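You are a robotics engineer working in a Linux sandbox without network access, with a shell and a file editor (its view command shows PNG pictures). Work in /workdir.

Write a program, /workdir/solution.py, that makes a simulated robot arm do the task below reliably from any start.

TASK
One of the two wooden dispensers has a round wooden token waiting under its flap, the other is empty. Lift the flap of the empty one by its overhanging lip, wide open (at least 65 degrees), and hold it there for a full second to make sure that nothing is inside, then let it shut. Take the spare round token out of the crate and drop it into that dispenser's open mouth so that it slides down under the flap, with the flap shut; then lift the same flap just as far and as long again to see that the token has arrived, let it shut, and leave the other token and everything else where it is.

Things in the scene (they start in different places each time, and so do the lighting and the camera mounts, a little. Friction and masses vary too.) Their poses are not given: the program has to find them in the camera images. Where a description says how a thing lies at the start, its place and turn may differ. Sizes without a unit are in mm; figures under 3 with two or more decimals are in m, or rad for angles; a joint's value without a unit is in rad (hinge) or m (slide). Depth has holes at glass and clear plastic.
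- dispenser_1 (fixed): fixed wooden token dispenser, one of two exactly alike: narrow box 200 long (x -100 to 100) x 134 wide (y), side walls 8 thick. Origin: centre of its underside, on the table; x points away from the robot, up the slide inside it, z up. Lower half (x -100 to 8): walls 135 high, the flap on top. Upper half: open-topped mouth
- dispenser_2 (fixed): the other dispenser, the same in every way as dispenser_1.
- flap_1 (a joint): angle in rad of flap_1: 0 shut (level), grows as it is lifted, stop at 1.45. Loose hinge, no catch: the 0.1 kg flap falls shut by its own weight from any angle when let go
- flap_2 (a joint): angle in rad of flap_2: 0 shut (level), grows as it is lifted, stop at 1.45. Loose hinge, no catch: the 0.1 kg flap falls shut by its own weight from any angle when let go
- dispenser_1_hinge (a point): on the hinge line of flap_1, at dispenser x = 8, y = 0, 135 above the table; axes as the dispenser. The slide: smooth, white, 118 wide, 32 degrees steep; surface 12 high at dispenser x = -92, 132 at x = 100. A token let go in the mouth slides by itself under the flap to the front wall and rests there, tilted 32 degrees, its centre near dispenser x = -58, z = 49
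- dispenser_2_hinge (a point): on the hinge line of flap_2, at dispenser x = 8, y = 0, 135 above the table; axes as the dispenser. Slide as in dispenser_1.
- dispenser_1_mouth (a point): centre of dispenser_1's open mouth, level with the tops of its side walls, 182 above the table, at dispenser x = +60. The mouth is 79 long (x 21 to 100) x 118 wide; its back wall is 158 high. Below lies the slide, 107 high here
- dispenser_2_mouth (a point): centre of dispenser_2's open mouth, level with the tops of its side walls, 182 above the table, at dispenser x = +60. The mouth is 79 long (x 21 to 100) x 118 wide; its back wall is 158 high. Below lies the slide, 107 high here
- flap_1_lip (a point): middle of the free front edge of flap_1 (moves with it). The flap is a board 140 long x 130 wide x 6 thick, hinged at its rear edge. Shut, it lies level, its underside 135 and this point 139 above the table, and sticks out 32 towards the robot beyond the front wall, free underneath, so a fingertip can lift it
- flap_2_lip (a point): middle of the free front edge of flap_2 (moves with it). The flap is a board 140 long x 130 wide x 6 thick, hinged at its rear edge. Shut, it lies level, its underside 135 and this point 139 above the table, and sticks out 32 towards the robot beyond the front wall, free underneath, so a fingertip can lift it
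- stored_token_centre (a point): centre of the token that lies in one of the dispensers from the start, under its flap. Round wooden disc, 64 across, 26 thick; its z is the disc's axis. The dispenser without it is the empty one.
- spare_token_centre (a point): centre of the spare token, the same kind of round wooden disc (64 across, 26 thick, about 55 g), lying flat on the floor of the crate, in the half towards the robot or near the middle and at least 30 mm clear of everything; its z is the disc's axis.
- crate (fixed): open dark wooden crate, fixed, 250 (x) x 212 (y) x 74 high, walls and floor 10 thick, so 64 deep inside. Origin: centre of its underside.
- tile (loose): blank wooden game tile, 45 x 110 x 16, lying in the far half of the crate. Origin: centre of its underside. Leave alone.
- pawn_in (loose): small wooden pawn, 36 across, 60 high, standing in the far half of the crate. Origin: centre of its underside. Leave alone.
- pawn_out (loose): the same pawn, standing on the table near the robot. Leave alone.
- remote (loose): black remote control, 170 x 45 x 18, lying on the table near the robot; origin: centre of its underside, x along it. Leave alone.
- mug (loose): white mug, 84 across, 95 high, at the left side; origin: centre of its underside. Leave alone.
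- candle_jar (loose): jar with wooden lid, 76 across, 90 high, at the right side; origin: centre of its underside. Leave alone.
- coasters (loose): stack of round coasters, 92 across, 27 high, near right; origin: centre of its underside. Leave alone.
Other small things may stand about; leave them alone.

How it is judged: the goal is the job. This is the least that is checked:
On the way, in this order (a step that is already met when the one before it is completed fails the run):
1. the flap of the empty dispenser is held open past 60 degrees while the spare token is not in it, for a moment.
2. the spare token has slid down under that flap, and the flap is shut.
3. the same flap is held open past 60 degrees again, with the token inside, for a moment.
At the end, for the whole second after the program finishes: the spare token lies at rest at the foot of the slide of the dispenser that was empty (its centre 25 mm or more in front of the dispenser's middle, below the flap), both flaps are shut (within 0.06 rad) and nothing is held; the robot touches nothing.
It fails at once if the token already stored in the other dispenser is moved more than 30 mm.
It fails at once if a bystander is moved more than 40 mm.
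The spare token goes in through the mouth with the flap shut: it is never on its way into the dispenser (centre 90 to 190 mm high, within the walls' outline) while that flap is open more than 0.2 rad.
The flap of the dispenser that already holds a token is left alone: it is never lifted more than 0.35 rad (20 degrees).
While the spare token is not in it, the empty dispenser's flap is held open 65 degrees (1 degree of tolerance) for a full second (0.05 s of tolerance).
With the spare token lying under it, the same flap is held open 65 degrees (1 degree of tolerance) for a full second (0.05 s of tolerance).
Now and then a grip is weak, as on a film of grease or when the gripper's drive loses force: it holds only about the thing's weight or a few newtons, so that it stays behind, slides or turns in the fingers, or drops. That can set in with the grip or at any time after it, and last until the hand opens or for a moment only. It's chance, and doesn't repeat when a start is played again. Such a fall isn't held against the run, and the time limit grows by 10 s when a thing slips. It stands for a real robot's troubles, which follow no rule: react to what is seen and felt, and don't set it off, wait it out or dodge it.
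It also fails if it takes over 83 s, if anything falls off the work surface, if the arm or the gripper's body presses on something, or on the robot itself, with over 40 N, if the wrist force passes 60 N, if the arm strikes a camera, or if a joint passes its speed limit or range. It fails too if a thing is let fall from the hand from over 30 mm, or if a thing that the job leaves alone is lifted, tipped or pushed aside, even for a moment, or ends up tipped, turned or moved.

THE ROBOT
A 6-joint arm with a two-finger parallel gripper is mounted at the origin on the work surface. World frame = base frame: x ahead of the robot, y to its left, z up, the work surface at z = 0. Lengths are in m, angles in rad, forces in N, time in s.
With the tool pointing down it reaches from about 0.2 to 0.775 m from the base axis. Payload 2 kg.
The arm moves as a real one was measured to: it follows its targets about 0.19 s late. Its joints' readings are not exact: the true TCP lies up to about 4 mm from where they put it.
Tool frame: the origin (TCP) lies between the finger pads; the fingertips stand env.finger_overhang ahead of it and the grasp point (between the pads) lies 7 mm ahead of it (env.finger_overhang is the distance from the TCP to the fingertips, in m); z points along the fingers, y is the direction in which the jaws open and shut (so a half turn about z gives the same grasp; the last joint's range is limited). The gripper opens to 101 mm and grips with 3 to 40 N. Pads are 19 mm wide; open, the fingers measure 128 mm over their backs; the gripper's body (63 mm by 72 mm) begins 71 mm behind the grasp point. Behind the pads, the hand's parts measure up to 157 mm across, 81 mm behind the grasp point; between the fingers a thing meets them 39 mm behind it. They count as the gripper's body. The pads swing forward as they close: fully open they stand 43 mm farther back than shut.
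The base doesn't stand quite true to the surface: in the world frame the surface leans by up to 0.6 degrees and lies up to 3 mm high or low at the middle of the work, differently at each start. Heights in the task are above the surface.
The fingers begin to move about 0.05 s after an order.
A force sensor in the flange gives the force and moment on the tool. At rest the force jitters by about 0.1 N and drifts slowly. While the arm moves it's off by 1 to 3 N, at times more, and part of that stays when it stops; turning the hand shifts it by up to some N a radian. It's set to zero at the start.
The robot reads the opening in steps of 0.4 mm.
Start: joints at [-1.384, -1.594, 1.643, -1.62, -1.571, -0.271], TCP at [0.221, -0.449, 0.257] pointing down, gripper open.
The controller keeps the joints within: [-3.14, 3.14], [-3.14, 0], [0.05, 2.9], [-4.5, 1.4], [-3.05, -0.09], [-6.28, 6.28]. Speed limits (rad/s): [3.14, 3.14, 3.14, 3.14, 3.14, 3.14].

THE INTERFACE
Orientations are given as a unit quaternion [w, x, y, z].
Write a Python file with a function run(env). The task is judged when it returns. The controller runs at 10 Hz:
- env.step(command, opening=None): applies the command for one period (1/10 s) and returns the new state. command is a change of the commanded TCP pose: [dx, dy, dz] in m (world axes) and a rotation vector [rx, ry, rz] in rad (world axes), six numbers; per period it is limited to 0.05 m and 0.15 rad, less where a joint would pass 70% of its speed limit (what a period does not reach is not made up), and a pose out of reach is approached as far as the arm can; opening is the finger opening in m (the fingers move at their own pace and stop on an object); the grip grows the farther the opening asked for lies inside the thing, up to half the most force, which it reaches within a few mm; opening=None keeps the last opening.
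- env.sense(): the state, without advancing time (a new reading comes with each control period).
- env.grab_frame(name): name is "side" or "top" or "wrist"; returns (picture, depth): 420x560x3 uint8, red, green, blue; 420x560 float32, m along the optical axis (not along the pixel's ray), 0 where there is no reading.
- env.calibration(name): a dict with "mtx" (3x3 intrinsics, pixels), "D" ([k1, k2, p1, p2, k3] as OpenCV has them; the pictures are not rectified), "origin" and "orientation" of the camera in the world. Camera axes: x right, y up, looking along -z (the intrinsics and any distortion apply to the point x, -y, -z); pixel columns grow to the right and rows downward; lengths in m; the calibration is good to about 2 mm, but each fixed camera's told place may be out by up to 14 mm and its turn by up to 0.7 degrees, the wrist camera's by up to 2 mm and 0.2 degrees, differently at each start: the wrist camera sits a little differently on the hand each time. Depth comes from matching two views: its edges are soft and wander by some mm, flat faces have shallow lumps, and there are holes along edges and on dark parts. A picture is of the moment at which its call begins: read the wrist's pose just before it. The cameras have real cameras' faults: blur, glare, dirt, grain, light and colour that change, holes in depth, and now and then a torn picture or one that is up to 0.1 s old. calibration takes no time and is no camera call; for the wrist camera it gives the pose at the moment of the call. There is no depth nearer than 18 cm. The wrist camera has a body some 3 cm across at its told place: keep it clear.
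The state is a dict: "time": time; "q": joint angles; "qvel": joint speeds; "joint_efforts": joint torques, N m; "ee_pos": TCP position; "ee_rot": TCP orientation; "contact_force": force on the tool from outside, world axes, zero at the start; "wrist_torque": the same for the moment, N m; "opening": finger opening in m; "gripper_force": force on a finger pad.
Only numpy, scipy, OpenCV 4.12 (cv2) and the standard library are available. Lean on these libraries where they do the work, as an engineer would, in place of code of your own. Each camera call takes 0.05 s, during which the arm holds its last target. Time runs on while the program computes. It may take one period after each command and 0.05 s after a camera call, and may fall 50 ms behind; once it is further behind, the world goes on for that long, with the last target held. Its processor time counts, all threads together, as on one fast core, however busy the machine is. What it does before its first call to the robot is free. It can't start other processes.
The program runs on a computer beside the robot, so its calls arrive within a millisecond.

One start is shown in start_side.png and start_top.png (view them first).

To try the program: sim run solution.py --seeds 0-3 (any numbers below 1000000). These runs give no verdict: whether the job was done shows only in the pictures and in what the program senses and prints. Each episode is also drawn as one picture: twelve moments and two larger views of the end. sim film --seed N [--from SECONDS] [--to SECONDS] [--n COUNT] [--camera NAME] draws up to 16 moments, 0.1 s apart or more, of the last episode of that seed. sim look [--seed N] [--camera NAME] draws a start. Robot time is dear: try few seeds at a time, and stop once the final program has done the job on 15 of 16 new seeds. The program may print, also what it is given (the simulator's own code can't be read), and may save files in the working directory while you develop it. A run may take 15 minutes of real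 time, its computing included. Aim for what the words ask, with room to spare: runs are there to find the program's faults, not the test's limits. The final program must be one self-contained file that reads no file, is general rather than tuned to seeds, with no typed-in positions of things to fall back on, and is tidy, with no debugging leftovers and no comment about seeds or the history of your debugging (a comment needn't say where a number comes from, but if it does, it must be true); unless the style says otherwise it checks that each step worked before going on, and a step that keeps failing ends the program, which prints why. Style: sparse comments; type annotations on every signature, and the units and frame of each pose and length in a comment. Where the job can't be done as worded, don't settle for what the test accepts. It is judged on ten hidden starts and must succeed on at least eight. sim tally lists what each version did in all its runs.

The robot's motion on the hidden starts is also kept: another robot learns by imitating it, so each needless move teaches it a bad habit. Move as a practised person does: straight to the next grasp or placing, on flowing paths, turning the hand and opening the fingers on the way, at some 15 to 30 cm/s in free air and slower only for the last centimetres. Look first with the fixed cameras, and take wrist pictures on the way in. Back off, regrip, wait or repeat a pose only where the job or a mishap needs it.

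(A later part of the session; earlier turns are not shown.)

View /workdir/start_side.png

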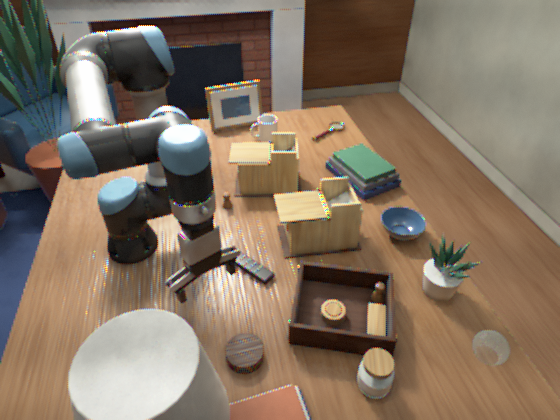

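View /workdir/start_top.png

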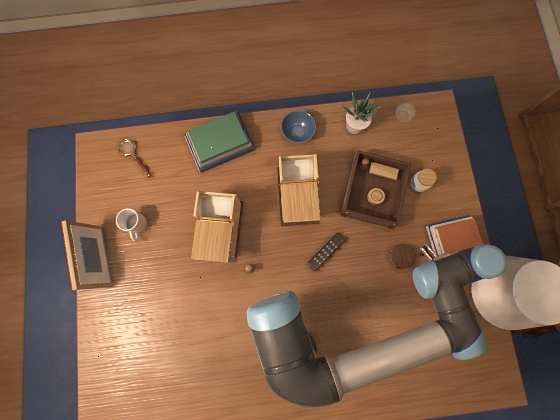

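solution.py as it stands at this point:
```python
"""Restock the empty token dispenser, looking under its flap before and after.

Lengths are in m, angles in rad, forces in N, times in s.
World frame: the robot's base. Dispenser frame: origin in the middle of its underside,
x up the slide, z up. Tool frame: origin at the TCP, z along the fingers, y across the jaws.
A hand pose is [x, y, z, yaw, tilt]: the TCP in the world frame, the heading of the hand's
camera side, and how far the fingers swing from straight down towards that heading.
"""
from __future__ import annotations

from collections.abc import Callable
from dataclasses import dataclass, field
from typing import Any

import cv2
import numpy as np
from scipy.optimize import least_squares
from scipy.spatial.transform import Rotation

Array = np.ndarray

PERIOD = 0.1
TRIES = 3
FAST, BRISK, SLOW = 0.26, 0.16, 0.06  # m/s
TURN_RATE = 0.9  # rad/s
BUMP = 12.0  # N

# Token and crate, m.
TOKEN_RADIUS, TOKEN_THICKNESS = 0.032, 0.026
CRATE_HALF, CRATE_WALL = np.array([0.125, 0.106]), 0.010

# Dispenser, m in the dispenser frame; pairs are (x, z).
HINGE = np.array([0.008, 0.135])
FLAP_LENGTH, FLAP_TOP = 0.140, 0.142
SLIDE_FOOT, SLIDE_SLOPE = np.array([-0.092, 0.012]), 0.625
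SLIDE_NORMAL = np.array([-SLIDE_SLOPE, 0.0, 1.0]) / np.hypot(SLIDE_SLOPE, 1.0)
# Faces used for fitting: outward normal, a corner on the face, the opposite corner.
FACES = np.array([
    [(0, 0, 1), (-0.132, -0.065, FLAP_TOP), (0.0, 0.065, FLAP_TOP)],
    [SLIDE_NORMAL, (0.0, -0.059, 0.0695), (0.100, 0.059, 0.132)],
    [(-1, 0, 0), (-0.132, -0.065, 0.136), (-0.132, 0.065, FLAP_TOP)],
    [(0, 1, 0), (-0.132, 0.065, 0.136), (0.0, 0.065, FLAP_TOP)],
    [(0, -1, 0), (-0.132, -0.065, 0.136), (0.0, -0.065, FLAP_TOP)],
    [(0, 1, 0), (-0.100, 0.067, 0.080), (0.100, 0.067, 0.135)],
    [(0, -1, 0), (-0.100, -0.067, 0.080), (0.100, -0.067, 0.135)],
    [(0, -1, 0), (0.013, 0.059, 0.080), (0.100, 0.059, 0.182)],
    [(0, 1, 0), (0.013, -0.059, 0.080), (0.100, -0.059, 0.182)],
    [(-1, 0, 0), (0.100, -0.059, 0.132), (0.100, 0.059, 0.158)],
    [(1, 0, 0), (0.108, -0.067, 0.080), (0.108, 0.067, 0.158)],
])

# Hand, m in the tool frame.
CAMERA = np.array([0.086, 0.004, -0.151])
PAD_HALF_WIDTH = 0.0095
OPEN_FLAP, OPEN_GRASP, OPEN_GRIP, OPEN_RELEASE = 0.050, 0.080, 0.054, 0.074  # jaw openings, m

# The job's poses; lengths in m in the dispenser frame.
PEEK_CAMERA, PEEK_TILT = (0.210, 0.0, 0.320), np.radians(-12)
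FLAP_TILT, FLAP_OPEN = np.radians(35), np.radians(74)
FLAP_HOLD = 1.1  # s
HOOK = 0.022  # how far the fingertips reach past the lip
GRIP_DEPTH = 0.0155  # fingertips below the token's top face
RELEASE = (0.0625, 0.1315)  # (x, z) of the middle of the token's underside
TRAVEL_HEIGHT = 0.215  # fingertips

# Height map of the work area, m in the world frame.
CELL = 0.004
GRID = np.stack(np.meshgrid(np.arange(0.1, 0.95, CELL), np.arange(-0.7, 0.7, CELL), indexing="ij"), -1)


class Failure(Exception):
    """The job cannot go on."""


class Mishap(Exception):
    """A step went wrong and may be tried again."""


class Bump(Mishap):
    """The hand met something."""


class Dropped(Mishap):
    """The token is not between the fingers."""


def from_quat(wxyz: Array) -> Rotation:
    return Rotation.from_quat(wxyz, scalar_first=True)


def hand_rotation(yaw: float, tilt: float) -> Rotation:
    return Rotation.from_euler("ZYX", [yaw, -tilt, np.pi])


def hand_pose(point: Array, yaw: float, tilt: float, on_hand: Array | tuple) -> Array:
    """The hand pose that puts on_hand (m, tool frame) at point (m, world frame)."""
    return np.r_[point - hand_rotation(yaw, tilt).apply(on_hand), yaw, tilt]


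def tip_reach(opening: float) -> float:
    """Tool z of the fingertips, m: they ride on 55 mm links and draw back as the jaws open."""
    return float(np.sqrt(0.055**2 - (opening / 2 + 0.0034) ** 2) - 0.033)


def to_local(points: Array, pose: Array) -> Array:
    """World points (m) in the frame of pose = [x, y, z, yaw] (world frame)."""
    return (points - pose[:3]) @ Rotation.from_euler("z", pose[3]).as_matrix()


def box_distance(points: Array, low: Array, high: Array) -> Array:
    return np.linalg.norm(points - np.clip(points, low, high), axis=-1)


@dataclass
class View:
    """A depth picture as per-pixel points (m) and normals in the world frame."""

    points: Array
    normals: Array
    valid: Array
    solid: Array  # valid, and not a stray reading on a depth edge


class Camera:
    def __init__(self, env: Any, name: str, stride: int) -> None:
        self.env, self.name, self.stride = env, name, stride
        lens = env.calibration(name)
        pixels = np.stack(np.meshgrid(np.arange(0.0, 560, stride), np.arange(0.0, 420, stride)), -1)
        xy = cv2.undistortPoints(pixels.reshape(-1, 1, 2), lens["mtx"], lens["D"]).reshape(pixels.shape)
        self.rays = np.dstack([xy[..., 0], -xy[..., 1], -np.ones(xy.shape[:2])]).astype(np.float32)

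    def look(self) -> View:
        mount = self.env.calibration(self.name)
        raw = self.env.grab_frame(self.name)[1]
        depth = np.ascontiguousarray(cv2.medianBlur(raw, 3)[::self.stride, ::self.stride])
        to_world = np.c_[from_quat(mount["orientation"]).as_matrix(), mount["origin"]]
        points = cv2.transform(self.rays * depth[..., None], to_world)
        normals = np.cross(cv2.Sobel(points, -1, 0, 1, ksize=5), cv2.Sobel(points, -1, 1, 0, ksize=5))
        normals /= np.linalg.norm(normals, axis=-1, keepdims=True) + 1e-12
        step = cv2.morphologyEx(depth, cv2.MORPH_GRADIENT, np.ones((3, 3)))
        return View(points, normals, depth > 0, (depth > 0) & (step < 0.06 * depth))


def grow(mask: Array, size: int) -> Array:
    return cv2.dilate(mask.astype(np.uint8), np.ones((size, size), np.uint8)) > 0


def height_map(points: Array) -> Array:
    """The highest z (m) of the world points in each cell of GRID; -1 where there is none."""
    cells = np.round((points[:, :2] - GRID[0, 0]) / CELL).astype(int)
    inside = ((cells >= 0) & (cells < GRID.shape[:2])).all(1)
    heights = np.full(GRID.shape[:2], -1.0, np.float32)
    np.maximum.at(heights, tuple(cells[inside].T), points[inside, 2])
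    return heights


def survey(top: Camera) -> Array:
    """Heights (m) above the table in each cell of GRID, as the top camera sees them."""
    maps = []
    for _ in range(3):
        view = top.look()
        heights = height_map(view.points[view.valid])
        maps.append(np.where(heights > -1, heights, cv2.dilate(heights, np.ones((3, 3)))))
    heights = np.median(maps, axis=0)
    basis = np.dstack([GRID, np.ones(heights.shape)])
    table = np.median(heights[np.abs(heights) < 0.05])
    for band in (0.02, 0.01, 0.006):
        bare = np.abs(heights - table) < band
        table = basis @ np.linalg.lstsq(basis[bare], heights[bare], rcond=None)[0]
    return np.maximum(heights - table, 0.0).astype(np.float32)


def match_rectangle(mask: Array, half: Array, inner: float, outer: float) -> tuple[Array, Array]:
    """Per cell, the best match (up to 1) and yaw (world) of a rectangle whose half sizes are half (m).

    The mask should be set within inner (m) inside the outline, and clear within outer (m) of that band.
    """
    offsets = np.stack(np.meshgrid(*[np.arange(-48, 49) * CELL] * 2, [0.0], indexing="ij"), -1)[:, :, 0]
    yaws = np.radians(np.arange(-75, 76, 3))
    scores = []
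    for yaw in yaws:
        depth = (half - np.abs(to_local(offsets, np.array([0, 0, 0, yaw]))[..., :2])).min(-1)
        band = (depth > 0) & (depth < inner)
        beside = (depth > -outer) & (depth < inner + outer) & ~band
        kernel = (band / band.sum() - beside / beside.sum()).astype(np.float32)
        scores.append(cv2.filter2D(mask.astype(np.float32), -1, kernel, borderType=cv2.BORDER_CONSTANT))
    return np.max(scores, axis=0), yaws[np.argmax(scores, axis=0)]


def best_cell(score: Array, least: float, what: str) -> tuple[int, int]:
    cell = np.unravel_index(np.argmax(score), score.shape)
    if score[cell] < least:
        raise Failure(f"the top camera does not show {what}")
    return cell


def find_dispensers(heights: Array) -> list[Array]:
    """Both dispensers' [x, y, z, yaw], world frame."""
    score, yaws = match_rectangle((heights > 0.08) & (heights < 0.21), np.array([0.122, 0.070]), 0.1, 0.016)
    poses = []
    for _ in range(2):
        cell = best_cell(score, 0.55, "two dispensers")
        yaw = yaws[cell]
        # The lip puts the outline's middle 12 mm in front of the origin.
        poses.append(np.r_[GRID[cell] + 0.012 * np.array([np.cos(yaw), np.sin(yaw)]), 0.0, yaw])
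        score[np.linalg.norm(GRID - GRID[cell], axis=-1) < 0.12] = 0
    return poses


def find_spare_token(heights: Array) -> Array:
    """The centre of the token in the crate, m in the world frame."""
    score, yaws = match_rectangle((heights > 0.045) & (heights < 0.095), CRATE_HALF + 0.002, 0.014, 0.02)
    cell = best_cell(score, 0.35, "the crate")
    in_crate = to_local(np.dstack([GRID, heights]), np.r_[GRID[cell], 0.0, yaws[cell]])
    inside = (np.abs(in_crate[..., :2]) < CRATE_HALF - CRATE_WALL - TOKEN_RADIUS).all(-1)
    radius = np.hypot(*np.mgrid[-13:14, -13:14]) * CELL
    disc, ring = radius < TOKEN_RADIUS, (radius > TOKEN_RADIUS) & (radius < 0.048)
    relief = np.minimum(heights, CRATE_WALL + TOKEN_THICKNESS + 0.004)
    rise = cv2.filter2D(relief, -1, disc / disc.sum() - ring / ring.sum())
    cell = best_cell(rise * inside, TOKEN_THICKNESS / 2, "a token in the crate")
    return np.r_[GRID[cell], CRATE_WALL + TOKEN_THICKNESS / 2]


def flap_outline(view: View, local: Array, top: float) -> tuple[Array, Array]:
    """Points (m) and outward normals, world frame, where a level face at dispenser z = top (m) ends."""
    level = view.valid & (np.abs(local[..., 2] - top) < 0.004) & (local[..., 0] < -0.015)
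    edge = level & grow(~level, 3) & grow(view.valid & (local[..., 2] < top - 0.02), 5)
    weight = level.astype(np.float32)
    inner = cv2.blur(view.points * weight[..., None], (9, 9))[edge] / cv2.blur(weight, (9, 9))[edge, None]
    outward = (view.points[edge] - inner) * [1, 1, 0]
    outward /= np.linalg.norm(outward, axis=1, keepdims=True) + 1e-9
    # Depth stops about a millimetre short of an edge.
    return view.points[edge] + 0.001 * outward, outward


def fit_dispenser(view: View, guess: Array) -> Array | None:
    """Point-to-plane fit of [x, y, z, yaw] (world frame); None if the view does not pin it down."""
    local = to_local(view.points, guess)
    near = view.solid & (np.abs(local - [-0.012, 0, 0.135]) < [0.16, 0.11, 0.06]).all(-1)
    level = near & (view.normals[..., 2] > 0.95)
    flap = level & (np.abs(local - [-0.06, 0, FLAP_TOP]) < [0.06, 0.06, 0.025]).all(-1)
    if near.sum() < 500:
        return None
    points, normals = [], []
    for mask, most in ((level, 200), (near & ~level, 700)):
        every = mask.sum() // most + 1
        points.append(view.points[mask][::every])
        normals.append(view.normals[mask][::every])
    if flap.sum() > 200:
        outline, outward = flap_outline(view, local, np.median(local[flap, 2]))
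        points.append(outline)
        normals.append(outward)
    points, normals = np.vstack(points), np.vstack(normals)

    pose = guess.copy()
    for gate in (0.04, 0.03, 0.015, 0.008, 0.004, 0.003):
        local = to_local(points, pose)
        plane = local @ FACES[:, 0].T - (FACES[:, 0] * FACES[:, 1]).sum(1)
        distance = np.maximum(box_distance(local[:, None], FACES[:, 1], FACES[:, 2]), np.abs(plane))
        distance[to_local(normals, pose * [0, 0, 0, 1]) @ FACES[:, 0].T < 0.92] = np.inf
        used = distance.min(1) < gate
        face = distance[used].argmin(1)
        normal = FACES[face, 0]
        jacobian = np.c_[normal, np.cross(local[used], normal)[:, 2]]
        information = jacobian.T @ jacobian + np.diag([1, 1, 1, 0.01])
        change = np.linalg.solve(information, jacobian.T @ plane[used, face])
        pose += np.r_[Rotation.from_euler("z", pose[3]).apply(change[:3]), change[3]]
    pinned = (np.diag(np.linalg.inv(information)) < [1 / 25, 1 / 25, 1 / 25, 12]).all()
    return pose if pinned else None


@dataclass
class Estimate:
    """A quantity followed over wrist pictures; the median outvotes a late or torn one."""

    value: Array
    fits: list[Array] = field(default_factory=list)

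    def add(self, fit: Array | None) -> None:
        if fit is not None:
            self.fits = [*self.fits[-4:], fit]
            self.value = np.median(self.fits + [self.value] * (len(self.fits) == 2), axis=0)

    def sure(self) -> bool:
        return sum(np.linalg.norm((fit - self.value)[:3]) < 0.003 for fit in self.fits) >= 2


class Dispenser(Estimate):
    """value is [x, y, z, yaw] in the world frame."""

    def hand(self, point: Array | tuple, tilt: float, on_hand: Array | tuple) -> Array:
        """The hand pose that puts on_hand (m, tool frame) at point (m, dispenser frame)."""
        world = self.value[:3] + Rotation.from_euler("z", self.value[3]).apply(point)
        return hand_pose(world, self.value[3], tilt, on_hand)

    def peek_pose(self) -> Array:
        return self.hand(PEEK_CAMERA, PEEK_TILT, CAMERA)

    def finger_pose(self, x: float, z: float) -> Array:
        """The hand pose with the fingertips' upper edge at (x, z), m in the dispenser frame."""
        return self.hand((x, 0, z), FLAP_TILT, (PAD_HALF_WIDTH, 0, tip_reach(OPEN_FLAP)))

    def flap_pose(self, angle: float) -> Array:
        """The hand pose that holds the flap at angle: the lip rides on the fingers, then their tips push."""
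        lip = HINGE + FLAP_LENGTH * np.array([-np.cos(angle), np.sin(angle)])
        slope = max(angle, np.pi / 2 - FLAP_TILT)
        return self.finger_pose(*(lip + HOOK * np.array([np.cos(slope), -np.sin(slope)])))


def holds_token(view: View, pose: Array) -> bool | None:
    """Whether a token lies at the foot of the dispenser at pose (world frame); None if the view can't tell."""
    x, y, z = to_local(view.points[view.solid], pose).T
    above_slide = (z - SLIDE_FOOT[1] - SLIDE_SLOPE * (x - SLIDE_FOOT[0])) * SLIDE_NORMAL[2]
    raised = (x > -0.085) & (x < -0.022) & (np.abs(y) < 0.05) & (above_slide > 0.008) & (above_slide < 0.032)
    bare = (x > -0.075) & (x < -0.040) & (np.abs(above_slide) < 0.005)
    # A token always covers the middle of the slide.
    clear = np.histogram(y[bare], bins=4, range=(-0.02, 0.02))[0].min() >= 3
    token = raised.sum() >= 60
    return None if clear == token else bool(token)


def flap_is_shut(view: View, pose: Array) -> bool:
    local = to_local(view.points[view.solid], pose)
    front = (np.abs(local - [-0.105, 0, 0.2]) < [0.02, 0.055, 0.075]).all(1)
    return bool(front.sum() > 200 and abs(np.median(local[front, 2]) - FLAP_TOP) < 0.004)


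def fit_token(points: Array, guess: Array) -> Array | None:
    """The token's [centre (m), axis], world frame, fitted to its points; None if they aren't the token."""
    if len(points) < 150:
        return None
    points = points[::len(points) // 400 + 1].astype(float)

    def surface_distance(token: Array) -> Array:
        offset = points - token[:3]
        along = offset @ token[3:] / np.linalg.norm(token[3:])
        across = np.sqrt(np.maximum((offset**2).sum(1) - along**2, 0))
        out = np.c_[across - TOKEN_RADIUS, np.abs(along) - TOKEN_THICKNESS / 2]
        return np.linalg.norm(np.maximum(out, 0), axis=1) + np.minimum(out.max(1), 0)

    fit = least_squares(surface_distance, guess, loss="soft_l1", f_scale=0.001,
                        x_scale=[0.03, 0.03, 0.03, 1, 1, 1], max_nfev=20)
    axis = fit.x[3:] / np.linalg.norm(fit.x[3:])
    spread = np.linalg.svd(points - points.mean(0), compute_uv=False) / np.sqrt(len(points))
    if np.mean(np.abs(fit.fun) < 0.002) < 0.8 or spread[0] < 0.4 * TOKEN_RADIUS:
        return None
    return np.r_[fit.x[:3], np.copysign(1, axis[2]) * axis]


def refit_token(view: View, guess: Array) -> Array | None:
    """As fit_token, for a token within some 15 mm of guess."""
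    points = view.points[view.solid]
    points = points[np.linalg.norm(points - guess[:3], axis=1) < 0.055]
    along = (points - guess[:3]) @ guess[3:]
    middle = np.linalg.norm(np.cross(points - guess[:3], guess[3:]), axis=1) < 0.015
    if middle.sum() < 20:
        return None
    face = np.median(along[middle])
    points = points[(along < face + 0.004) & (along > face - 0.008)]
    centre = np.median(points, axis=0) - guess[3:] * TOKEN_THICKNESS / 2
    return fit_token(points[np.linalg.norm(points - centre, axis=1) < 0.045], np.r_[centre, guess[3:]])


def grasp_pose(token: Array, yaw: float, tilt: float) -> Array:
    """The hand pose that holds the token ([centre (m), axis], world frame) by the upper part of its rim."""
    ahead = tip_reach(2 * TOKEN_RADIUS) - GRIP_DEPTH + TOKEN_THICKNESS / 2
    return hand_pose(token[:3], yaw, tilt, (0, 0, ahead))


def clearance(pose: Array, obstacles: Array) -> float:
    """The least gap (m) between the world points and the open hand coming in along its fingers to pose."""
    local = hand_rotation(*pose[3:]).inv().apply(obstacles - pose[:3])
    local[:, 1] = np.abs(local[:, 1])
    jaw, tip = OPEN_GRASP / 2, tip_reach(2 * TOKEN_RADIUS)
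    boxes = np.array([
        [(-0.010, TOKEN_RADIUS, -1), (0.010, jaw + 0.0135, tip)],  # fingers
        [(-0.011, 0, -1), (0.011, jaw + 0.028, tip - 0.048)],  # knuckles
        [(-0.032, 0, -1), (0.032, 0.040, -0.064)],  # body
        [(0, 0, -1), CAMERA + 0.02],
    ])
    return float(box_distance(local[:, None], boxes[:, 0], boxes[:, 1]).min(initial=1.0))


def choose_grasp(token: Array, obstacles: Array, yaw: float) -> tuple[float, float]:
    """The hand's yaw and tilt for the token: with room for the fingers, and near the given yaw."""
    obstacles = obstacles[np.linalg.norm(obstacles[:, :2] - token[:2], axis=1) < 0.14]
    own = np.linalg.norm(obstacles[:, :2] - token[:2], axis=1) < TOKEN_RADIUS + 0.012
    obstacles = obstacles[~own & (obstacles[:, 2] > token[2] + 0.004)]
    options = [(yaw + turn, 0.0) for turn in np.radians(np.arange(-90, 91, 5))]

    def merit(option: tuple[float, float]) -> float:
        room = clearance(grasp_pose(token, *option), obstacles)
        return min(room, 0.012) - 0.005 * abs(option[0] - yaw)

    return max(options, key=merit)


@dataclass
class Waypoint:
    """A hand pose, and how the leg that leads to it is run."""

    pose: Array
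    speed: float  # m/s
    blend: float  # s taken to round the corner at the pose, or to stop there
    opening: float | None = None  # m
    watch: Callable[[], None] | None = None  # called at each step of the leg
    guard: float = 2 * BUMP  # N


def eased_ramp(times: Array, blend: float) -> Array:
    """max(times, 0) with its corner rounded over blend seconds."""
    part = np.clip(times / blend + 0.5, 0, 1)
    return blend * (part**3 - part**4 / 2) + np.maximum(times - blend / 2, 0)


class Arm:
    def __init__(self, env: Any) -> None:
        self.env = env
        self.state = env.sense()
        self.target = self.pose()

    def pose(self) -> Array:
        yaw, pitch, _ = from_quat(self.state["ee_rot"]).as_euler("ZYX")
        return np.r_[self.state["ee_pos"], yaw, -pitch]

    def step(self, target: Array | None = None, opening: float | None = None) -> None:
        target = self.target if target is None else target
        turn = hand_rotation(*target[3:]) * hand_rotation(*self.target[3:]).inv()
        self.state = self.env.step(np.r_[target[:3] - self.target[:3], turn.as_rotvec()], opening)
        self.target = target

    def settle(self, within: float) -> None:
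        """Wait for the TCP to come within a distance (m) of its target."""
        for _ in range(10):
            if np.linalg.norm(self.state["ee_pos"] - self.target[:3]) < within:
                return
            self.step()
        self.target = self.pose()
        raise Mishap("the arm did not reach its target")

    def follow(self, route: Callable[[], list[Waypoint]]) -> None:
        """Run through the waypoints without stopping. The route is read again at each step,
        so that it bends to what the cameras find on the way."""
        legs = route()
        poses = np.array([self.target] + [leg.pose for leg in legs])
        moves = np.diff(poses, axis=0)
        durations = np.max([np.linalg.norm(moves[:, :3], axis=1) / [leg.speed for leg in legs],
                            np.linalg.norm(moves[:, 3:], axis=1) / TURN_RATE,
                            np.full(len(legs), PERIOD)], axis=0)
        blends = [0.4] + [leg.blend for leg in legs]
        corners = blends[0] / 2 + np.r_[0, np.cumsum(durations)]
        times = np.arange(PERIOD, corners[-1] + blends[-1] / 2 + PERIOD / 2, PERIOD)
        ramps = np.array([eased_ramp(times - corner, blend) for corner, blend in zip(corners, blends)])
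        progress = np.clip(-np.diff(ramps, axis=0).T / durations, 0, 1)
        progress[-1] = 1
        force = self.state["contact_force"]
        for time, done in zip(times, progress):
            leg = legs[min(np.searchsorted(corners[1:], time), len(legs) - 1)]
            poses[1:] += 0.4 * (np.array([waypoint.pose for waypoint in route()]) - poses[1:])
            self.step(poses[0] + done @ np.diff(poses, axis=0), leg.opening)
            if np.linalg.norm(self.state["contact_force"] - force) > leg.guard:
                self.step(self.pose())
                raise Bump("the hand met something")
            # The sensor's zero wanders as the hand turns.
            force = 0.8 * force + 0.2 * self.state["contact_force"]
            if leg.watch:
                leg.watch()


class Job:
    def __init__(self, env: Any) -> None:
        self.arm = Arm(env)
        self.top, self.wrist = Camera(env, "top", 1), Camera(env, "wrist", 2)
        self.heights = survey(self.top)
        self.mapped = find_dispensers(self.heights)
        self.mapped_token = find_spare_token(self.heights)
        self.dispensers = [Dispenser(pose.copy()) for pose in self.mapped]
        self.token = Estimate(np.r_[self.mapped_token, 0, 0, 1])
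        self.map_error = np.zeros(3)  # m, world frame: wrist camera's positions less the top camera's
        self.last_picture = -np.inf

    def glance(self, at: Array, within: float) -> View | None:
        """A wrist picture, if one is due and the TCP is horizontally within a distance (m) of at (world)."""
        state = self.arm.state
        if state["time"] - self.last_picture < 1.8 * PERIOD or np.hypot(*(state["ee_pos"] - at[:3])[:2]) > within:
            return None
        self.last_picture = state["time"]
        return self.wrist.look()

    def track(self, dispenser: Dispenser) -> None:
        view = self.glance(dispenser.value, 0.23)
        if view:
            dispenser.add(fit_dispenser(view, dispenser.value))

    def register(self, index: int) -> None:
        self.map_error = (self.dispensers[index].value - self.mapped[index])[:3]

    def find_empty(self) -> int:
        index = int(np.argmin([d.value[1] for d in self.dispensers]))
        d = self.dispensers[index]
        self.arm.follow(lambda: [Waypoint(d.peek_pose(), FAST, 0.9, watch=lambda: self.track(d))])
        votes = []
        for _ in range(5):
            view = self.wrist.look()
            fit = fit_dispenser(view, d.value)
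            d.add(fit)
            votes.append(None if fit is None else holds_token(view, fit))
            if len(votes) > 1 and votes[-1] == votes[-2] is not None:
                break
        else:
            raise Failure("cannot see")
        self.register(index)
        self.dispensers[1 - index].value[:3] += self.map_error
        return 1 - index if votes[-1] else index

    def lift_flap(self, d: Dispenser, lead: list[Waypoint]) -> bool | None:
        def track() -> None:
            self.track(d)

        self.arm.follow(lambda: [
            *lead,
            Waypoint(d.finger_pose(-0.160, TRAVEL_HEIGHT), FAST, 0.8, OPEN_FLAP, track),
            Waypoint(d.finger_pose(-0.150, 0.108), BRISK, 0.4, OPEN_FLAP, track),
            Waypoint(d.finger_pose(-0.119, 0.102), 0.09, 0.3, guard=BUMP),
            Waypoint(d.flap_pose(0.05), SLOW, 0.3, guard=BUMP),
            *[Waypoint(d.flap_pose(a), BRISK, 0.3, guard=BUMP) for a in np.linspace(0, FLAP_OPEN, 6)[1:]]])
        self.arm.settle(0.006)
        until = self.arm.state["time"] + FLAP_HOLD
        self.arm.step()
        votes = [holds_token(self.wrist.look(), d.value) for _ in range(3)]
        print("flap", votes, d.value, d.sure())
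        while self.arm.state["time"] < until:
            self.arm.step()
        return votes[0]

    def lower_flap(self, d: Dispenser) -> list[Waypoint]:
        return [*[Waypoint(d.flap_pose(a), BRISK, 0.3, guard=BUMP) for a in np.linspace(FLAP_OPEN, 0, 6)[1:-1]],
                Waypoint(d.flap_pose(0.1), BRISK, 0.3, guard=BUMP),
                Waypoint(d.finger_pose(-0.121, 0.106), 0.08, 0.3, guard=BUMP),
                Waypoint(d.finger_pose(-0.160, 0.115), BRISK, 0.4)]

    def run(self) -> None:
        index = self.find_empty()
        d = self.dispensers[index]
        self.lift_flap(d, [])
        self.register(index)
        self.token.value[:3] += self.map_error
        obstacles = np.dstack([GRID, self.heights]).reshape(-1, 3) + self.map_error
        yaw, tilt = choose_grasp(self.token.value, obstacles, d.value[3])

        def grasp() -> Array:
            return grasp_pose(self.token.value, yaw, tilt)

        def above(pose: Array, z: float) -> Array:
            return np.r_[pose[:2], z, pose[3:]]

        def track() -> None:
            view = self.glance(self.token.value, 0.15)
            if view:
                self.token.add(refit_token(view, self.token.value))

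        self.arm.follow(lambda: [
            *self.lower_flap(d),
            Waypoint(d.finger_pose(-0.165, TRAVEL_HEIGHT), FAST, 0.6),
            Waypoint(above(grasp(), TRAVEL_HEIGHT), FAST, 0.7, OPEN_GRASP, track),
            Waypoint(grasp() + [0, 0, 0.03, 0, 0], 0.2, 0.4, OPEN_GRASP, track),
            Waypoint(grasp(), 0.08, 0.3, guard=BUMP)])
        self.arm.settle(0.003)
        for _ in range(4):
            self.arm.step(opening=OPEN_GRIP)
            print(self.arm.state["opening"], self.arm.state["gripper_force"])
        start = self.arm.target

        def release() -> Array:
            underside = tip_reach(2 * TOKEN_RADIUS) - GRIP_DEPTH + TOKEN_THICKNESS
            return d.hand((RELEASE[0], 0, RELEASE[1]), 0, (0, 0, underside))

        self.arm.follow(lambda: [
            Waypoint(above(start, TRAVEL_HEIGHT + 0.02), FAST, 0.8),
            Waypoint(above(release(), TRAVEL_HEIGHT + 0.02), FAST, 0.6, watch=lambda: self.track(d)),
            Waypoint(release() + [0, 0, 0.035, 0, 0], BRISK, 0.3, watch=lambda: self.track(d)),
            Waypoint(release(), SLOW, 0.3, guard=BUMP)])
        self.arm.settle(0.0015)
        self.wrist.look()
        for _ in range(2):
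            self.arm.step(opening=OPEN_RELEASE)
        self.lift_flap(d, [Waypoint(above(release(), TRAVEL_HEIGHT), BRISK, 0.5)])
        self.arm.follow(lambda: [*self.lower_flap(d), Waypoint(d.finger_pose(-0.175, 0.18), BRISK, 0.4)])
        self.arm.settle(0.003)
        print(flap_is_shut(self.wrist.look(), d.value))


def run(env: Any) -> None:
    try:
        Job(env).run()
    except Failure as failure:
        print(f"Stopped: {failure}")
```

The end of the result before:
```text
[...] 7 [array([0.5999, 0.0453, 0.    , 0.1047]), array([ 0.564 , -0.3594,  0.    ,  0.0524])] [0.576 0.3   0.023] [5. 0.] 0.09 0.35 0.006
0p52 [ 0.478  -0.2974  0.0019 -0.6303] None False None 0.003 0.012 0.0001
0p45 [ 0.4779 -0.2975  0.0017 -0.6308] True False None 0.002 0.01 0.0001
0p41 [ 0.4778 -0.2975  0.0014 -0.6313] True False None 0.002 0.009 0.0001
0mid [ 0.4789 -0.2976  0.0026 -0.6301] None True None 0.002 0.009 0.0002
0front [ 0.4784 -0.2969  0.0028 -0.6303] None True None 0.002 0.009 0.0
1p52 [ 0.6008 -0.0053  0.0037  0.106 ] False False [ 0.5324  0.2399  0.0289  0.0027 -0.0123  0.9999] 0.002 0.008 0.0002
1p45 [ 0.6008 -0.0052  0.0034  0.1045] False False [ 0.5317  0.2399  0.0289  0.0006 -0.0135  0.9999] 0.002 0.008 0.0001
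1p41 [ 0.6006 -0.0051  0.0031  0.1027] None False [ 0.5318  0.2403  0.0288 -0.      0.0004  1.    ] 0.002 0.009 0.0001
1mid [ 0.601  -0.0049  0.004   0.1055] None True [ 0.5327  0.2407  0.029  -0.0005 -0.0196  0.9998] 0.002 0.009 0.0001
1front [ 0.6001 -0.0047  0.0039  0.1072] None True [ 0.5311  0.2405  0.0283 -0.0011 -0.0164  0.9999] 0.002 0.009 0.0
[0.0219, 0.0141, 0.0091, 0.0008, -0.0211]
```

```bash
cd /workdir; cat > dev/rec.py <<'E'
import sys, pickle, time, traceback, numpy as np
sys.path.insert(0,'/workdir')
import solution as S
np.set_printoptions(precision=4,suppress=True,linewidth=200)
class Rec:
    def __init__(s,env): s.env=env; s.finger_overhang=env.finger_overhang; s.steps=[]; s.frames=[]; s.hook=None
    def sense(s): return s.env.sense()
    def calibration(s,n): return s.env.calibration(n)
    def step(s,c,opening=None):
        if s.hook: opening=s.hook(s,opening)
        st=s.env.step(c,opening); s.steps.append((np.array(c),opening,st)); return st
    def grab_frame(s,n):
        st=s.env.sense(); c=s.env.calibration(n); f=s.env.grab_frame(n); s.frames.append((n,st,c,*f)); return f
def run(env,hook=None):
    r=Rec(env); r.hook=hook; fits=[]
    add=S.Estimate.add
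    def logged(self,fit): fits.append((r.frames[-1][1]['time'],type(self).__name__,id(self),fit)); add(self,fit)
    S.Estimate.add=logged
    try: S.run(r)
    except Exception: print(traceback.format_exc())
    S.Estimate.add=add
    name=f'/workdir/data/run_{time.time_ns()}.pkl'; print(name)
    pickle.dump((r.steps,r.frames,fits),open(name,'wb'))
E
sim run dev/rec.py --seeds 0
```

```text
seed 0: ran (5.12 s, 0.47 s of it while the program computed)
  peaks (forces smoothed over 0.04 s; joint_speed as a share of its limit): {'wrist_N': 42.15, 'joint_speed': 0.37}
  printed:
    Traceback (most recent call last):
      File "/workdir/dev/rec.py", line 19, in run
        try: S.run(r)
             ~~~~~^^^
      File "/workdir/solution.py", line 595, in run
        Job(env).run()
        ~~~~~~~~~~~~^^
      File "/workdir/solution.py", line 545, in run
        self.lift_flap(d, [])
        ~~~~~~~~~~~~~~^^^^^^^
      File "/workdir/solution.py", line 520, in lift_flap
        self.arm.follow(lambda: [
        ~~~~~~~~~~~~~~~^^^^^^^^^^
      File "/workdir/solution.py", line 463, in follow
        raise Bump("the hand met something")
    solution.Bump: the hand met something
    
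    /workdir/data/run_1799214719926629733.pkl
seed 0 drawn, picture: /workdir/pics/film_10_0.png
1 run
```

```bash
cd /workdir; cat > dev/log.py <<'E'
import sys,glob,pickle,numpy as np; sys.path[:0]=['.','dev']
import solution as S
np.set_printoptions(precision=1,suppress=True,linewidth=200)
def load(k=-1): return pickle.load(open(sorted(glob.glob('data/run_*.pkl'))[k] if isinstance(k,int) else k,'rb'))
if __name__=='__main__':
    steps,frames,fits=load(int(sys.argv[1])); a,b=map(float,sys.argv[2:4]); ev=[]
    for c,op,st in steps:
        y,p,_=S.from_quat(st['ee_rot']).as_euler('ZYX',degrees=True)
        ev.append((st['time'],f"{st['ee_pos']*1000} yaw {y:.0f} tilt {-p:.0f} v={np.linalg.norm(c[:3])*1000:.0f} F{st['contact_force']} op {st['opening']*1000:.1f} g {st['gripper_force']:.1f}"))
    for t,n,i,f in fits: ev.append((t+.001,f"      FIT {n} {i%997} {None if f is None else f*1000}"))
    for t,e in sorted(ev):
        if a<=t<=b and (len(sys.argv)<5 or 'FIT' in e): print(f'{t:.2f}',e)
E
python3 dev/log.py -1 0 9
```

View /workdir/pics/film_10_0.png

```text
0.72 [ 221.1 -448.5  257. ] yaw -64 tilt -0 v=1 F[-0.2  0.  -0. ] op 100.6 g 0.0
0.82 [ 222.1 -448.2  256.8] yaw -64 tilt -0 v=8 F[-1.  -0.1  0.3] op 100.6 g 0.0
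0.92 [ 226.7 -447.   255.9] yaw -63 tilt -0 v=18 F[-1.2 -0.4 -0.6] op 100.6 g 0.0
1.02 [ 237.5 -444.1  253.9] yaw -62 tilt -1 v=25 F[-0.9 -0.  -0.1] op 100.6 g 0.0
1.12 [ 254.9 -439.5  250.6] yaw -61 tilt -1 v=26 F[-2.   0.7 -0.1] op 100.6 g 0.0
1.22 [ 276.4 -433.7  246.5] yaw -59 tilt -2 v=26 F[-0.3  0.4 -0.6] op 100.6 g 0.0
1.32 [ 299.9 -427.3  242.1] yaw -57 tilt -3 v=26 F[-2.7  0.4 -0.5] op 100.6 g 0.0
1.32       FIT Dispenser 489 None
1.47 [ 332.  -418.2  235.8] yaw -55 tilt -4 v=26 F[-2.   0.3  0.2] op 100.6 g 0.0
1.57 [ 351.9 -412.6  232.1] yaw -53 tilt -5 v=26 F[-3.3  0.3  0.5] op 100.6 g 0.0
1.57       FIT Dispenser 489 None
1.72 [ 381.8 -404.2  226.3] yaw -51 tilt -6 v=26 F[-2.2  1.3  0.3] op 100.6 g 0.0
1.82 [ 401.3 -398.8  222.7] yaw -49 tilt -6 v=26 F[-3.2  0.4  0. ] op 100.6 g 0.0
1.82       FIT Dispenser 489 [ 476.9 -296.5    2.1 -625.6]
1.97 [ 430.9 -390.3  216.9] yaw -47 tilt -7 v=23 F[-2.5 -0.2  0.6] op 100.6 g 0.0
2.07 [ 448.7 -384.6  213.5] yaw -45 tilt -8 v=23 F[-3.7 -0.6  0.3] op 100.6 g 0.0
2.07       FIT Dispenser 489 [ 477.  -296.6    1.9 -628.8]
2.22 [ 474.8 -375.6  208.3] yaw -43 tilt -9 v=21 F[-5.2 -0.5  0.9] op 100.6 g 0.0
2.32 [ 490.8 -370.2  205.2] yaw -42 tilt -10 v=18 F[-4.3  0.8  2.1] op 100.6 g 0.0
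2.32       FIT Dispenser 489 [ 477.5 -297.2    2.  -628.7]
2.47 [ 513.  -362.8  200.7] yaw -40 tilt -10 v=15 F[-4.2  0.4  1.2] op 100.6 g 0.0
2.57 [ 525.1 -358.9  198.4] yaw -39 tilt -11 v=11 F[-4.  -0.2  1.6] op 100.6 g 0.0
2.57       FIT Dispenser 489 [ 477.7 -297.5    1.9 -630.2]
2.72 [ 539.7 -354.1  195.4] yaw -37 tilt -11 v=7 F[-4.4  0.9  0.4] op 100.6 g 0.0
2.82 [ 546.3 -352.1  194.1] yaw -37 tilt -12 v=3 F[-4.4 -0.1  1.4] op 100.6 g 0.0
2.82       FIT Dispenser 489 [ 477.9 -297.5    1.8 -630.6]
2.97 [ 552.6 -350.2  192.8] yaw -36 tilt -12 v=1 F[-4.3  0.3  1.9] op 100.6 g 0.0
3.07 [ 554.7 -349.6  192.4] yaw -36 tilt -12 v=0 F[-4.1  0.1  1.2] op 100.6 g 0.0
3.07       FIT Dispenser 489 [ 477.9 -297.4    1.8 -631. ]
3.12       FIT Dispenser 489 [ 477.9 -297.5    1.8 -631.3]
3.17       FIT Dispenser 489 [ 477.9 -297.4    1.9 -630.9]
3.32 [ 556.1 -349.3  192.1] yaw -36 tilt -12 v=1 F[-4.5 -0.6  1.3] op 98.3 g 0.0
3.42 [ 555.8 -348.4  192.1] yaw -36 tilt -12 v=8 F[-4.8 -0.9  1.3] op 90.1 g 0.0
3.52 [ 554.1 -344.1  192.4] yaw -35 tilt -11 v=18 F[-4.2 -0.8  0.6] op 78.8 g 0.0
3.62 [ 550.3 -333.6  193.6] yaw -34 tilt -10 v=25 F[-4.7 -2.  -0.2] op 64.4 g 0.0
3.72 [ 544.1 -318.4  196.1] yaw -32 tilt -7 v=26 F[ -0.5 -31.7  -4.5] op 49.9 g 11.3
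3.82 [ 537.3 -300.1  198.8] yaw -30 tilt -5 v=45 F[-6.8  4.9  0.3] op 49.9 g 0.0
```

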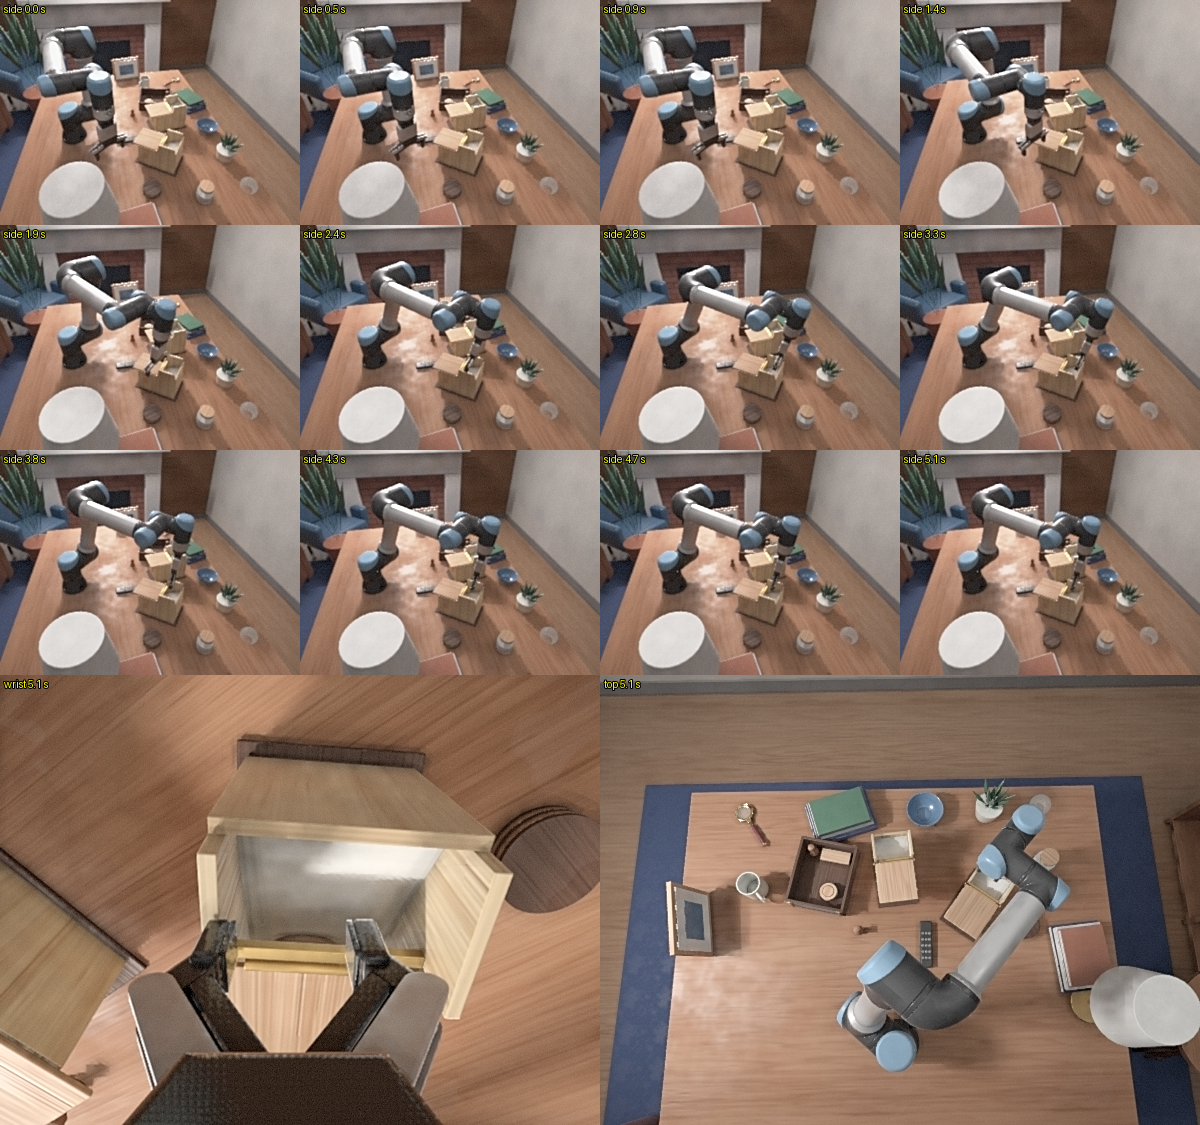

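```bash
cd /workdir; sed -i 's/Waypoint(d.finger_pose(-0.160, TRAVEL_HEIGHT), FAST, 0.8, OPEN_FLAP, track)/Waypoint(d.finger_pose(-0.160, TRAVEL_HEIGHT), FAST, 0.8, watch=track)/' solution.py; sim run dev/rec.py --seeds 0; python3 dev/log.py -1 3 40
```

```text
seed 0: ran (8.14 s, 0.44 s of it while the program computed)
  peaks (forces smoothed over 0.04 s; joint_speed as a share of its limit): {'wrist_N': 31.73, 'joint_speed': 0.39}
  printed:
    Traceback (most recent call last):
      File "/workdir/dev/rec.py", line 19, in run
        try: S.run(r)
             ~~~~~^^^
      File "/workdir/solution.py", line 595, in run
        Job(env).run()
        ~~~~~~~~~~~~^^
      File "/workdir/solution.py", line 545, in run
        self.lift_flap(d, [])
        ~~~~~~~~~~~~~~^^^^^^^
      File "/workdir/solution.py", line 520, in lift_flap
        self.arm.follow(lambda: [
        ~~~~~~~~~~~~~~~^^^^^^^^^^
      File "/workdir/solution.py", line 463, in follow
        raise Bump("the hand met something")
    solution.Bump: the hand met something
    
    /workdir/data/run_1799214762170052845.pkl
seed 0 drawn, picture: /workdir/pics/film_11_0.png
1 run
3.04 [ 560.1 -346.9  191.5] yaw -36 tilt -12 v=0 F[-4.6  0.2  1.5] op 100.6 g 0.0
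3.04       FIT Dispenser 672 [ 478.9 -297.2    1.7 -629.2]
3.09       FIT Dispenser 672 [ 478.  -297.5    1.8 -630.5]
3.14       FIT Dispenser 672 [ 478.  -297.5    1.8 -630.8]
3.29 [ 562.4 -346.1  191.1] yaw -35 tilt -12 v=1 F[-4.8 -0.4  1.3] op 100.6 g 0.0
3.39 [ 562.1 -345.1  191.1] yaw -35 tilt -12 v=8 F[-4.8 -1.1  1.6] op 100.6 g 0.0
3.49 [ 560.4 -340.8  191.5] yaw -35 tilt -11 v=18 F[-4.7 -0.7  0.9] op 100.6 g 0.0
3.59 [ 556.4 -330.5  192.6] yaw -33 tilt -10 v=25 F[-4.6 -0.9  0.7] op 100.6 g 0.0
3.69 [ 549.8 -313.7  194.7] yaw -32 tilt -7 v=26 F[-5.1 -1.7  0.7] op 100.6 g 0.0
3.79 [ 541.4 -292.7  197.3] yaw -29 tilt -4 v=26 F[-5.4 -1.7  0.7] op 100.6 g 0.0
3.89 [ 532.  -269.8  199.8] yaw -26 tilt -1 v=26 F[-5.4 -0.8 -0.7] op 100.6 g 0.0
3.99 [ 522.2 -246.1  202.2] yaw -24 tilt 2 v=26 F[-6.7 -0.1  0.5] op 100.6 g 0.0
4.09 [ 512.2 -222.2  204.4] yaw -21 tilt 6 v=26 F[-6.4 -1.6 -0.6] op 100.6 g 0.0
4.19 [ 502.1 -198.2  206.7] yaw -18 tilt 9 v=26 F[-6.2 -2.7 -1.1] op 100.6 g 0.0
4.19       FIT Dispenser 922 None
4.34 [ 488.7 -166.5  209.4] yaw -15 tilt 13 v=26 F[-7.7 -2.7 -2.8] op 100.6 g 0.0
4.44 [ 480.6 -147.   211.2] yaw -12 tilt 16 v=26 F[-6.9 -3.1 -2.3] op 100.6 g 0.0
4.44       FIT Dispenser 922 [594.3   5.6   4.9 122.3]
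4.59 [ 468.1 -117.9  213.8] yaw -9 tilt 20 v=26 F[-6.9 -2.9 -3.5] op 100.6 g 0.0
4.69 [459.5 -99.4 215.8] yaw -6 tilt 23 v=23 F[-8.  -4.1 -2.4] op 100.6 g 0.0
4.69       FIT Dispenser 922 [599.6  -4.5   3.6 106.8]
4.84 [446.8 -73.  217.7] yaw -2 tilt 27 v=19 F[-8.  -3.7 -3.1] op 100.6 g 0.0
4.94 [439.9 -58.  217. ] yaw 0 tilt 29 v=16 F[-7.7 -3.3 -2.8] op 98.3 g 0.0
4.94       FIT Dispenser 922 [599.7  -4.7   3.3 106.3]
5.09 [431.7 -39.2 212.5] yaw 3 tilt 32 v=11 F[-8.8 -3.6 -4.3] op 84.6 g 0.0
5.19 [429.3 -31.7 206.7] yaw 4 tilt 33 v=13 F[-8.7 -5.1 -3.4] op 71.8 g 0.0
5.19       FIT Dispenser 922 [599.   -0.3   1.3 116. ]
5.34 [428.  -24.9 193.9] yaw 6 tilt 34 v=15 F[-8.4 -3.7 -3.5] op 50.3 g 0.0
5.44 [428.5 -22.8 183.5] yaw 6 tilt 35 v=16 F[-8.5 -4.3 -3.2] op 49.9 g 0.0
5.44       FIT Dispenser 922 [599.3  -4.5   3.2 104.7]
5.59 [429.9 -21.5 165.4] yaw 6 tilt 35 v=16 F[-9.1 -3.6 -3.4] op 49.9 g 0.0
5.69 [431.3 -21.6 153.2] yaw 6 tilt 35 v=14 F[-8.  -4.2 -3.3] op 49.9 g 0.0
5.69       FIT Dispenser 922 [599.4  -4.7   3.1 102.2]
5.84 [433.9 -21.7 135.5] yaw 6 tilt 35 v=11 F[-7.6 -4.4 -4.4] op 49.9 g 0.0
5.94 [437.1 -21.6 126.9] yaw 6 tilt 35 v=9 F[-7.8 -4.3 -4.4] op 49.9 g 0.0
6.04 [442.4 -21.2 120.4] yaw 6 tilt 35 v=9 F[-8.2 -4.2 -4.2] op 49.9 g 0.0
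6.14 [449.4 -20.5 116.4] yaw 6 tilt 35 v=7 F[-8.5 -4.  -4.2] op 49.9 g 0.0
6.24 [456.2 -19.8 114.7] yaw 6 tilt 35 v=5 F[-8.5 -4.1 -4.8] op 49.9 g 0.0
6.34 [461.1 -19.2 115.7] yaw 6 tilt 35 v=6 F[-7.9 -3.9 -4.6] op 49.9 g 0.0
6.44 [463.5 -19.  119.4] yaw 6 tilt 35 v=6 F[-8.3 -3.9 -4.9] op 49.9 g 0.0
6.54 [464.6 -18.9 124.8] yaw 6 tilt 35 v=10 F[-8.6 -4.4 -4.8] op 49.9 g 0.0
6.64 [465.5 -18.8 132.4] yaw 6 tilt 35 v=14 F[-12.6  -4.3  -5. ] op 49.9 g 2.0
6.74 [466.7 -18.8 142.7] yaw 6 tilt 35 v=16 F[-26.3  -4.4  -3.1] op 49.9 g 6.8
6.84 [468.8 -18.8 153.4] yaw 6 tilt 35 v=27 F[-39.7  -3.1   3.4] op 50.3 g 11.6
```

```bash
cd /workdir; python3 - <<'E'
s=open('solution.py').read()
def rep(a,b):
    global s
    assert a in s,a
    s=s.replace(a,b)
rep("np.radians(35), np.radians(74)","np.radians(40), np.radians(74)")
rep("HOOK = 0.022  # how far the fingertips reach past the lip\n","""# (flap angle in degrees, reach of the fingertips past the lip). At low angles the reach only ever
# shrinks: pushed towards the hinge, the lip would lock on the pads by friction.
RAISING = [(0, 0.030), (10, 0.027), (20, 0.024), (32, 0.021), (46, 0.019), (60, 0.020), (74, 0.022)]
LOWERING = [(60, 0.022), (46, 0.022), (32, 0.020), (20, 0.017), (10, 0.014), (0, 0.010)]
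""")
rep("FLAP_TILT, FLAP_OPEN = np.radians(40), np.radians(74)","FLAP_TILT = np.radians(40)")
rep("def flap_pose(self, angle: float) -> Array:","def flap_pose(self, degrees: float, reach: float) -> Array:")
rep("        lip = HINGE","        angle = np.radians(degrees)\n        lip = HINGE")
rep("lip + HOOK *","lip + reach *")
rep("""            Waypoint(d.finger_pose(-0.150, 0.108), BRISK, 0.4, OPEN_FLAP, track),
            Waypoint(d.finger_pose(-0.119, 0.102), 0.09, 0.3, guard=BUMP),
            Waypoint(d.flap_pose(0.05), SLOW, 0.3, guard=BUMP),
            *[Waypoint(d.flap_pose(a), BRISK, 0.3, guard=BUMP) for a in np.linspace(0, FLAP_OPEN, 6)[1:]]])
""","""            Waypoint(d.finger_pose(-0.148, 0.104), BRISK, 0.4, OPEN_FLAP, track),
            Waypoint(d.finger_pose(-0.113, 0.093), 0.09, 0.25, guard=BUMP),
            *[Waypoint(d.flap_pose(*stage), SLOW if stage[0] == 0 else BRISK, 0.3, guard=BUMP) for stage in RAISING]])
""")
rep("""        return [*[Waypoint(d.flap_pose(a), BRISK, 0.3, guard=BUMP) for a in np.linspace(FLAP_OPEN, 0, 6)[1:-1]],
                Waypoint(d.flap_pose(0.1), BRISK, 0.3, guard=BUMP),
                Waypoint(d.finger_pose(-0.121, 0.106), 0.08, 0.3, guard=BUMP),
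                Waypoint(d.finger_pose(-0.160, 0.115), BRISK, 0.4)]
""","""        return [*[Waypoint(d.flap_pose(*stage), 0.09 if stage[0] == 0 else BRISK, 0.3, guard=BUMP) for stage in LOWERING],
                Waypoint(d.finger_pose(-0.130, 0.118), SLOW, 0.3, guard=BUMP),
                Waypoint(d.finger_pose(-0.158, 0.122), 0.12, 0.4)]
""")
rep("""            self.fits = [*self.fits[-4:], fit]
            self.value = np.median(self.fits + [self.value] * (len(self.fits) == 2), axis=0)
""","""            self.fits.insert(0, fit)
            fits = np.array(self.fits)
            apart = np.linalg.norm(fits[:, None, :3] - fits[:, :3], axis=-1)
            support = np.exp(-(apart / 0.002) ** 2) * 0.75 ** np.arange(len(fits))
            self.value = np.average(fits, axis=0, weights=support[support.sum(1).argmax()])
""")
rep("the median outvotes a late or torn one","recent fits that agree outvote a late or torn picture")
open('solution.py','w').write(s)
E
sim run dev/rec.py --seeds 0; python3 dev/log.py -1 5.5 40
```

```text
seed 0: stopped at 26.59 s: the program stopped with an error, or used up its computing time (26.59 s, 0.39 s of it while the program computed)
  peaks (forces smoothed over 0.04 s; joint_speed as a share of its limit): {'wrist_N': 6.18, 'joint_speed': 0.4}
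  printed:
    Traceback (most recent call last):
      File "/workdir/dev/rec.py", line 23, in run
        pickle.dump((r.steps,r.frames,fits),open(name,'wb'))
        ~~~~~~~~~~~^^^^^^^^^^^^^^^^^^^^^^^^^^^^^^^^^^^^^^^^^
    OSError: [Errno 27] File too large
    flap [False, False, False] [ 0.5991 -0.0044  0.0032  0.1072] True
    0.07488 0.0
    0.06357 19.302068403776502
    0.06357 22.01633181189095
    0.06357 22.05580193736978
    flap [True, True, True] [ 0.5997 -0.0048  0.0034  0.1049] True
    True
    /workdir/data/run_1799214860341715854.pkl
seed 0 drawn, picture: /workdir/pics/film_12_0.png
1 run
Traceback (most recent call last):
  File "/workdir/dev/log.py", line 6, in <module>
    steps,frames,fits=load(int(sys.argv[1])); a,b=map(float,sys.argv[2:4]); ev=[]
                      ~~~~^^^^^^^^^^^^^^^^^^
  File "/workdir/dev/log.py", line 4, in load
    def load(k=-1): return pickle.load(open(sorted(glob.glob('data/run_*.pkl'))[k] if isinstance(k,int) else k,'rb'))
                           ~~~~~~~~~~~^^^^^^^^^^^^^^^^^^^^^^^^^^^^^^^^^^^^^^^^^^^^^^^^^^^^^^^^^^^^^^^^^^^^^^^^^^^^^^^
_pickle.UnpicklingError: pickle data was truncated
```

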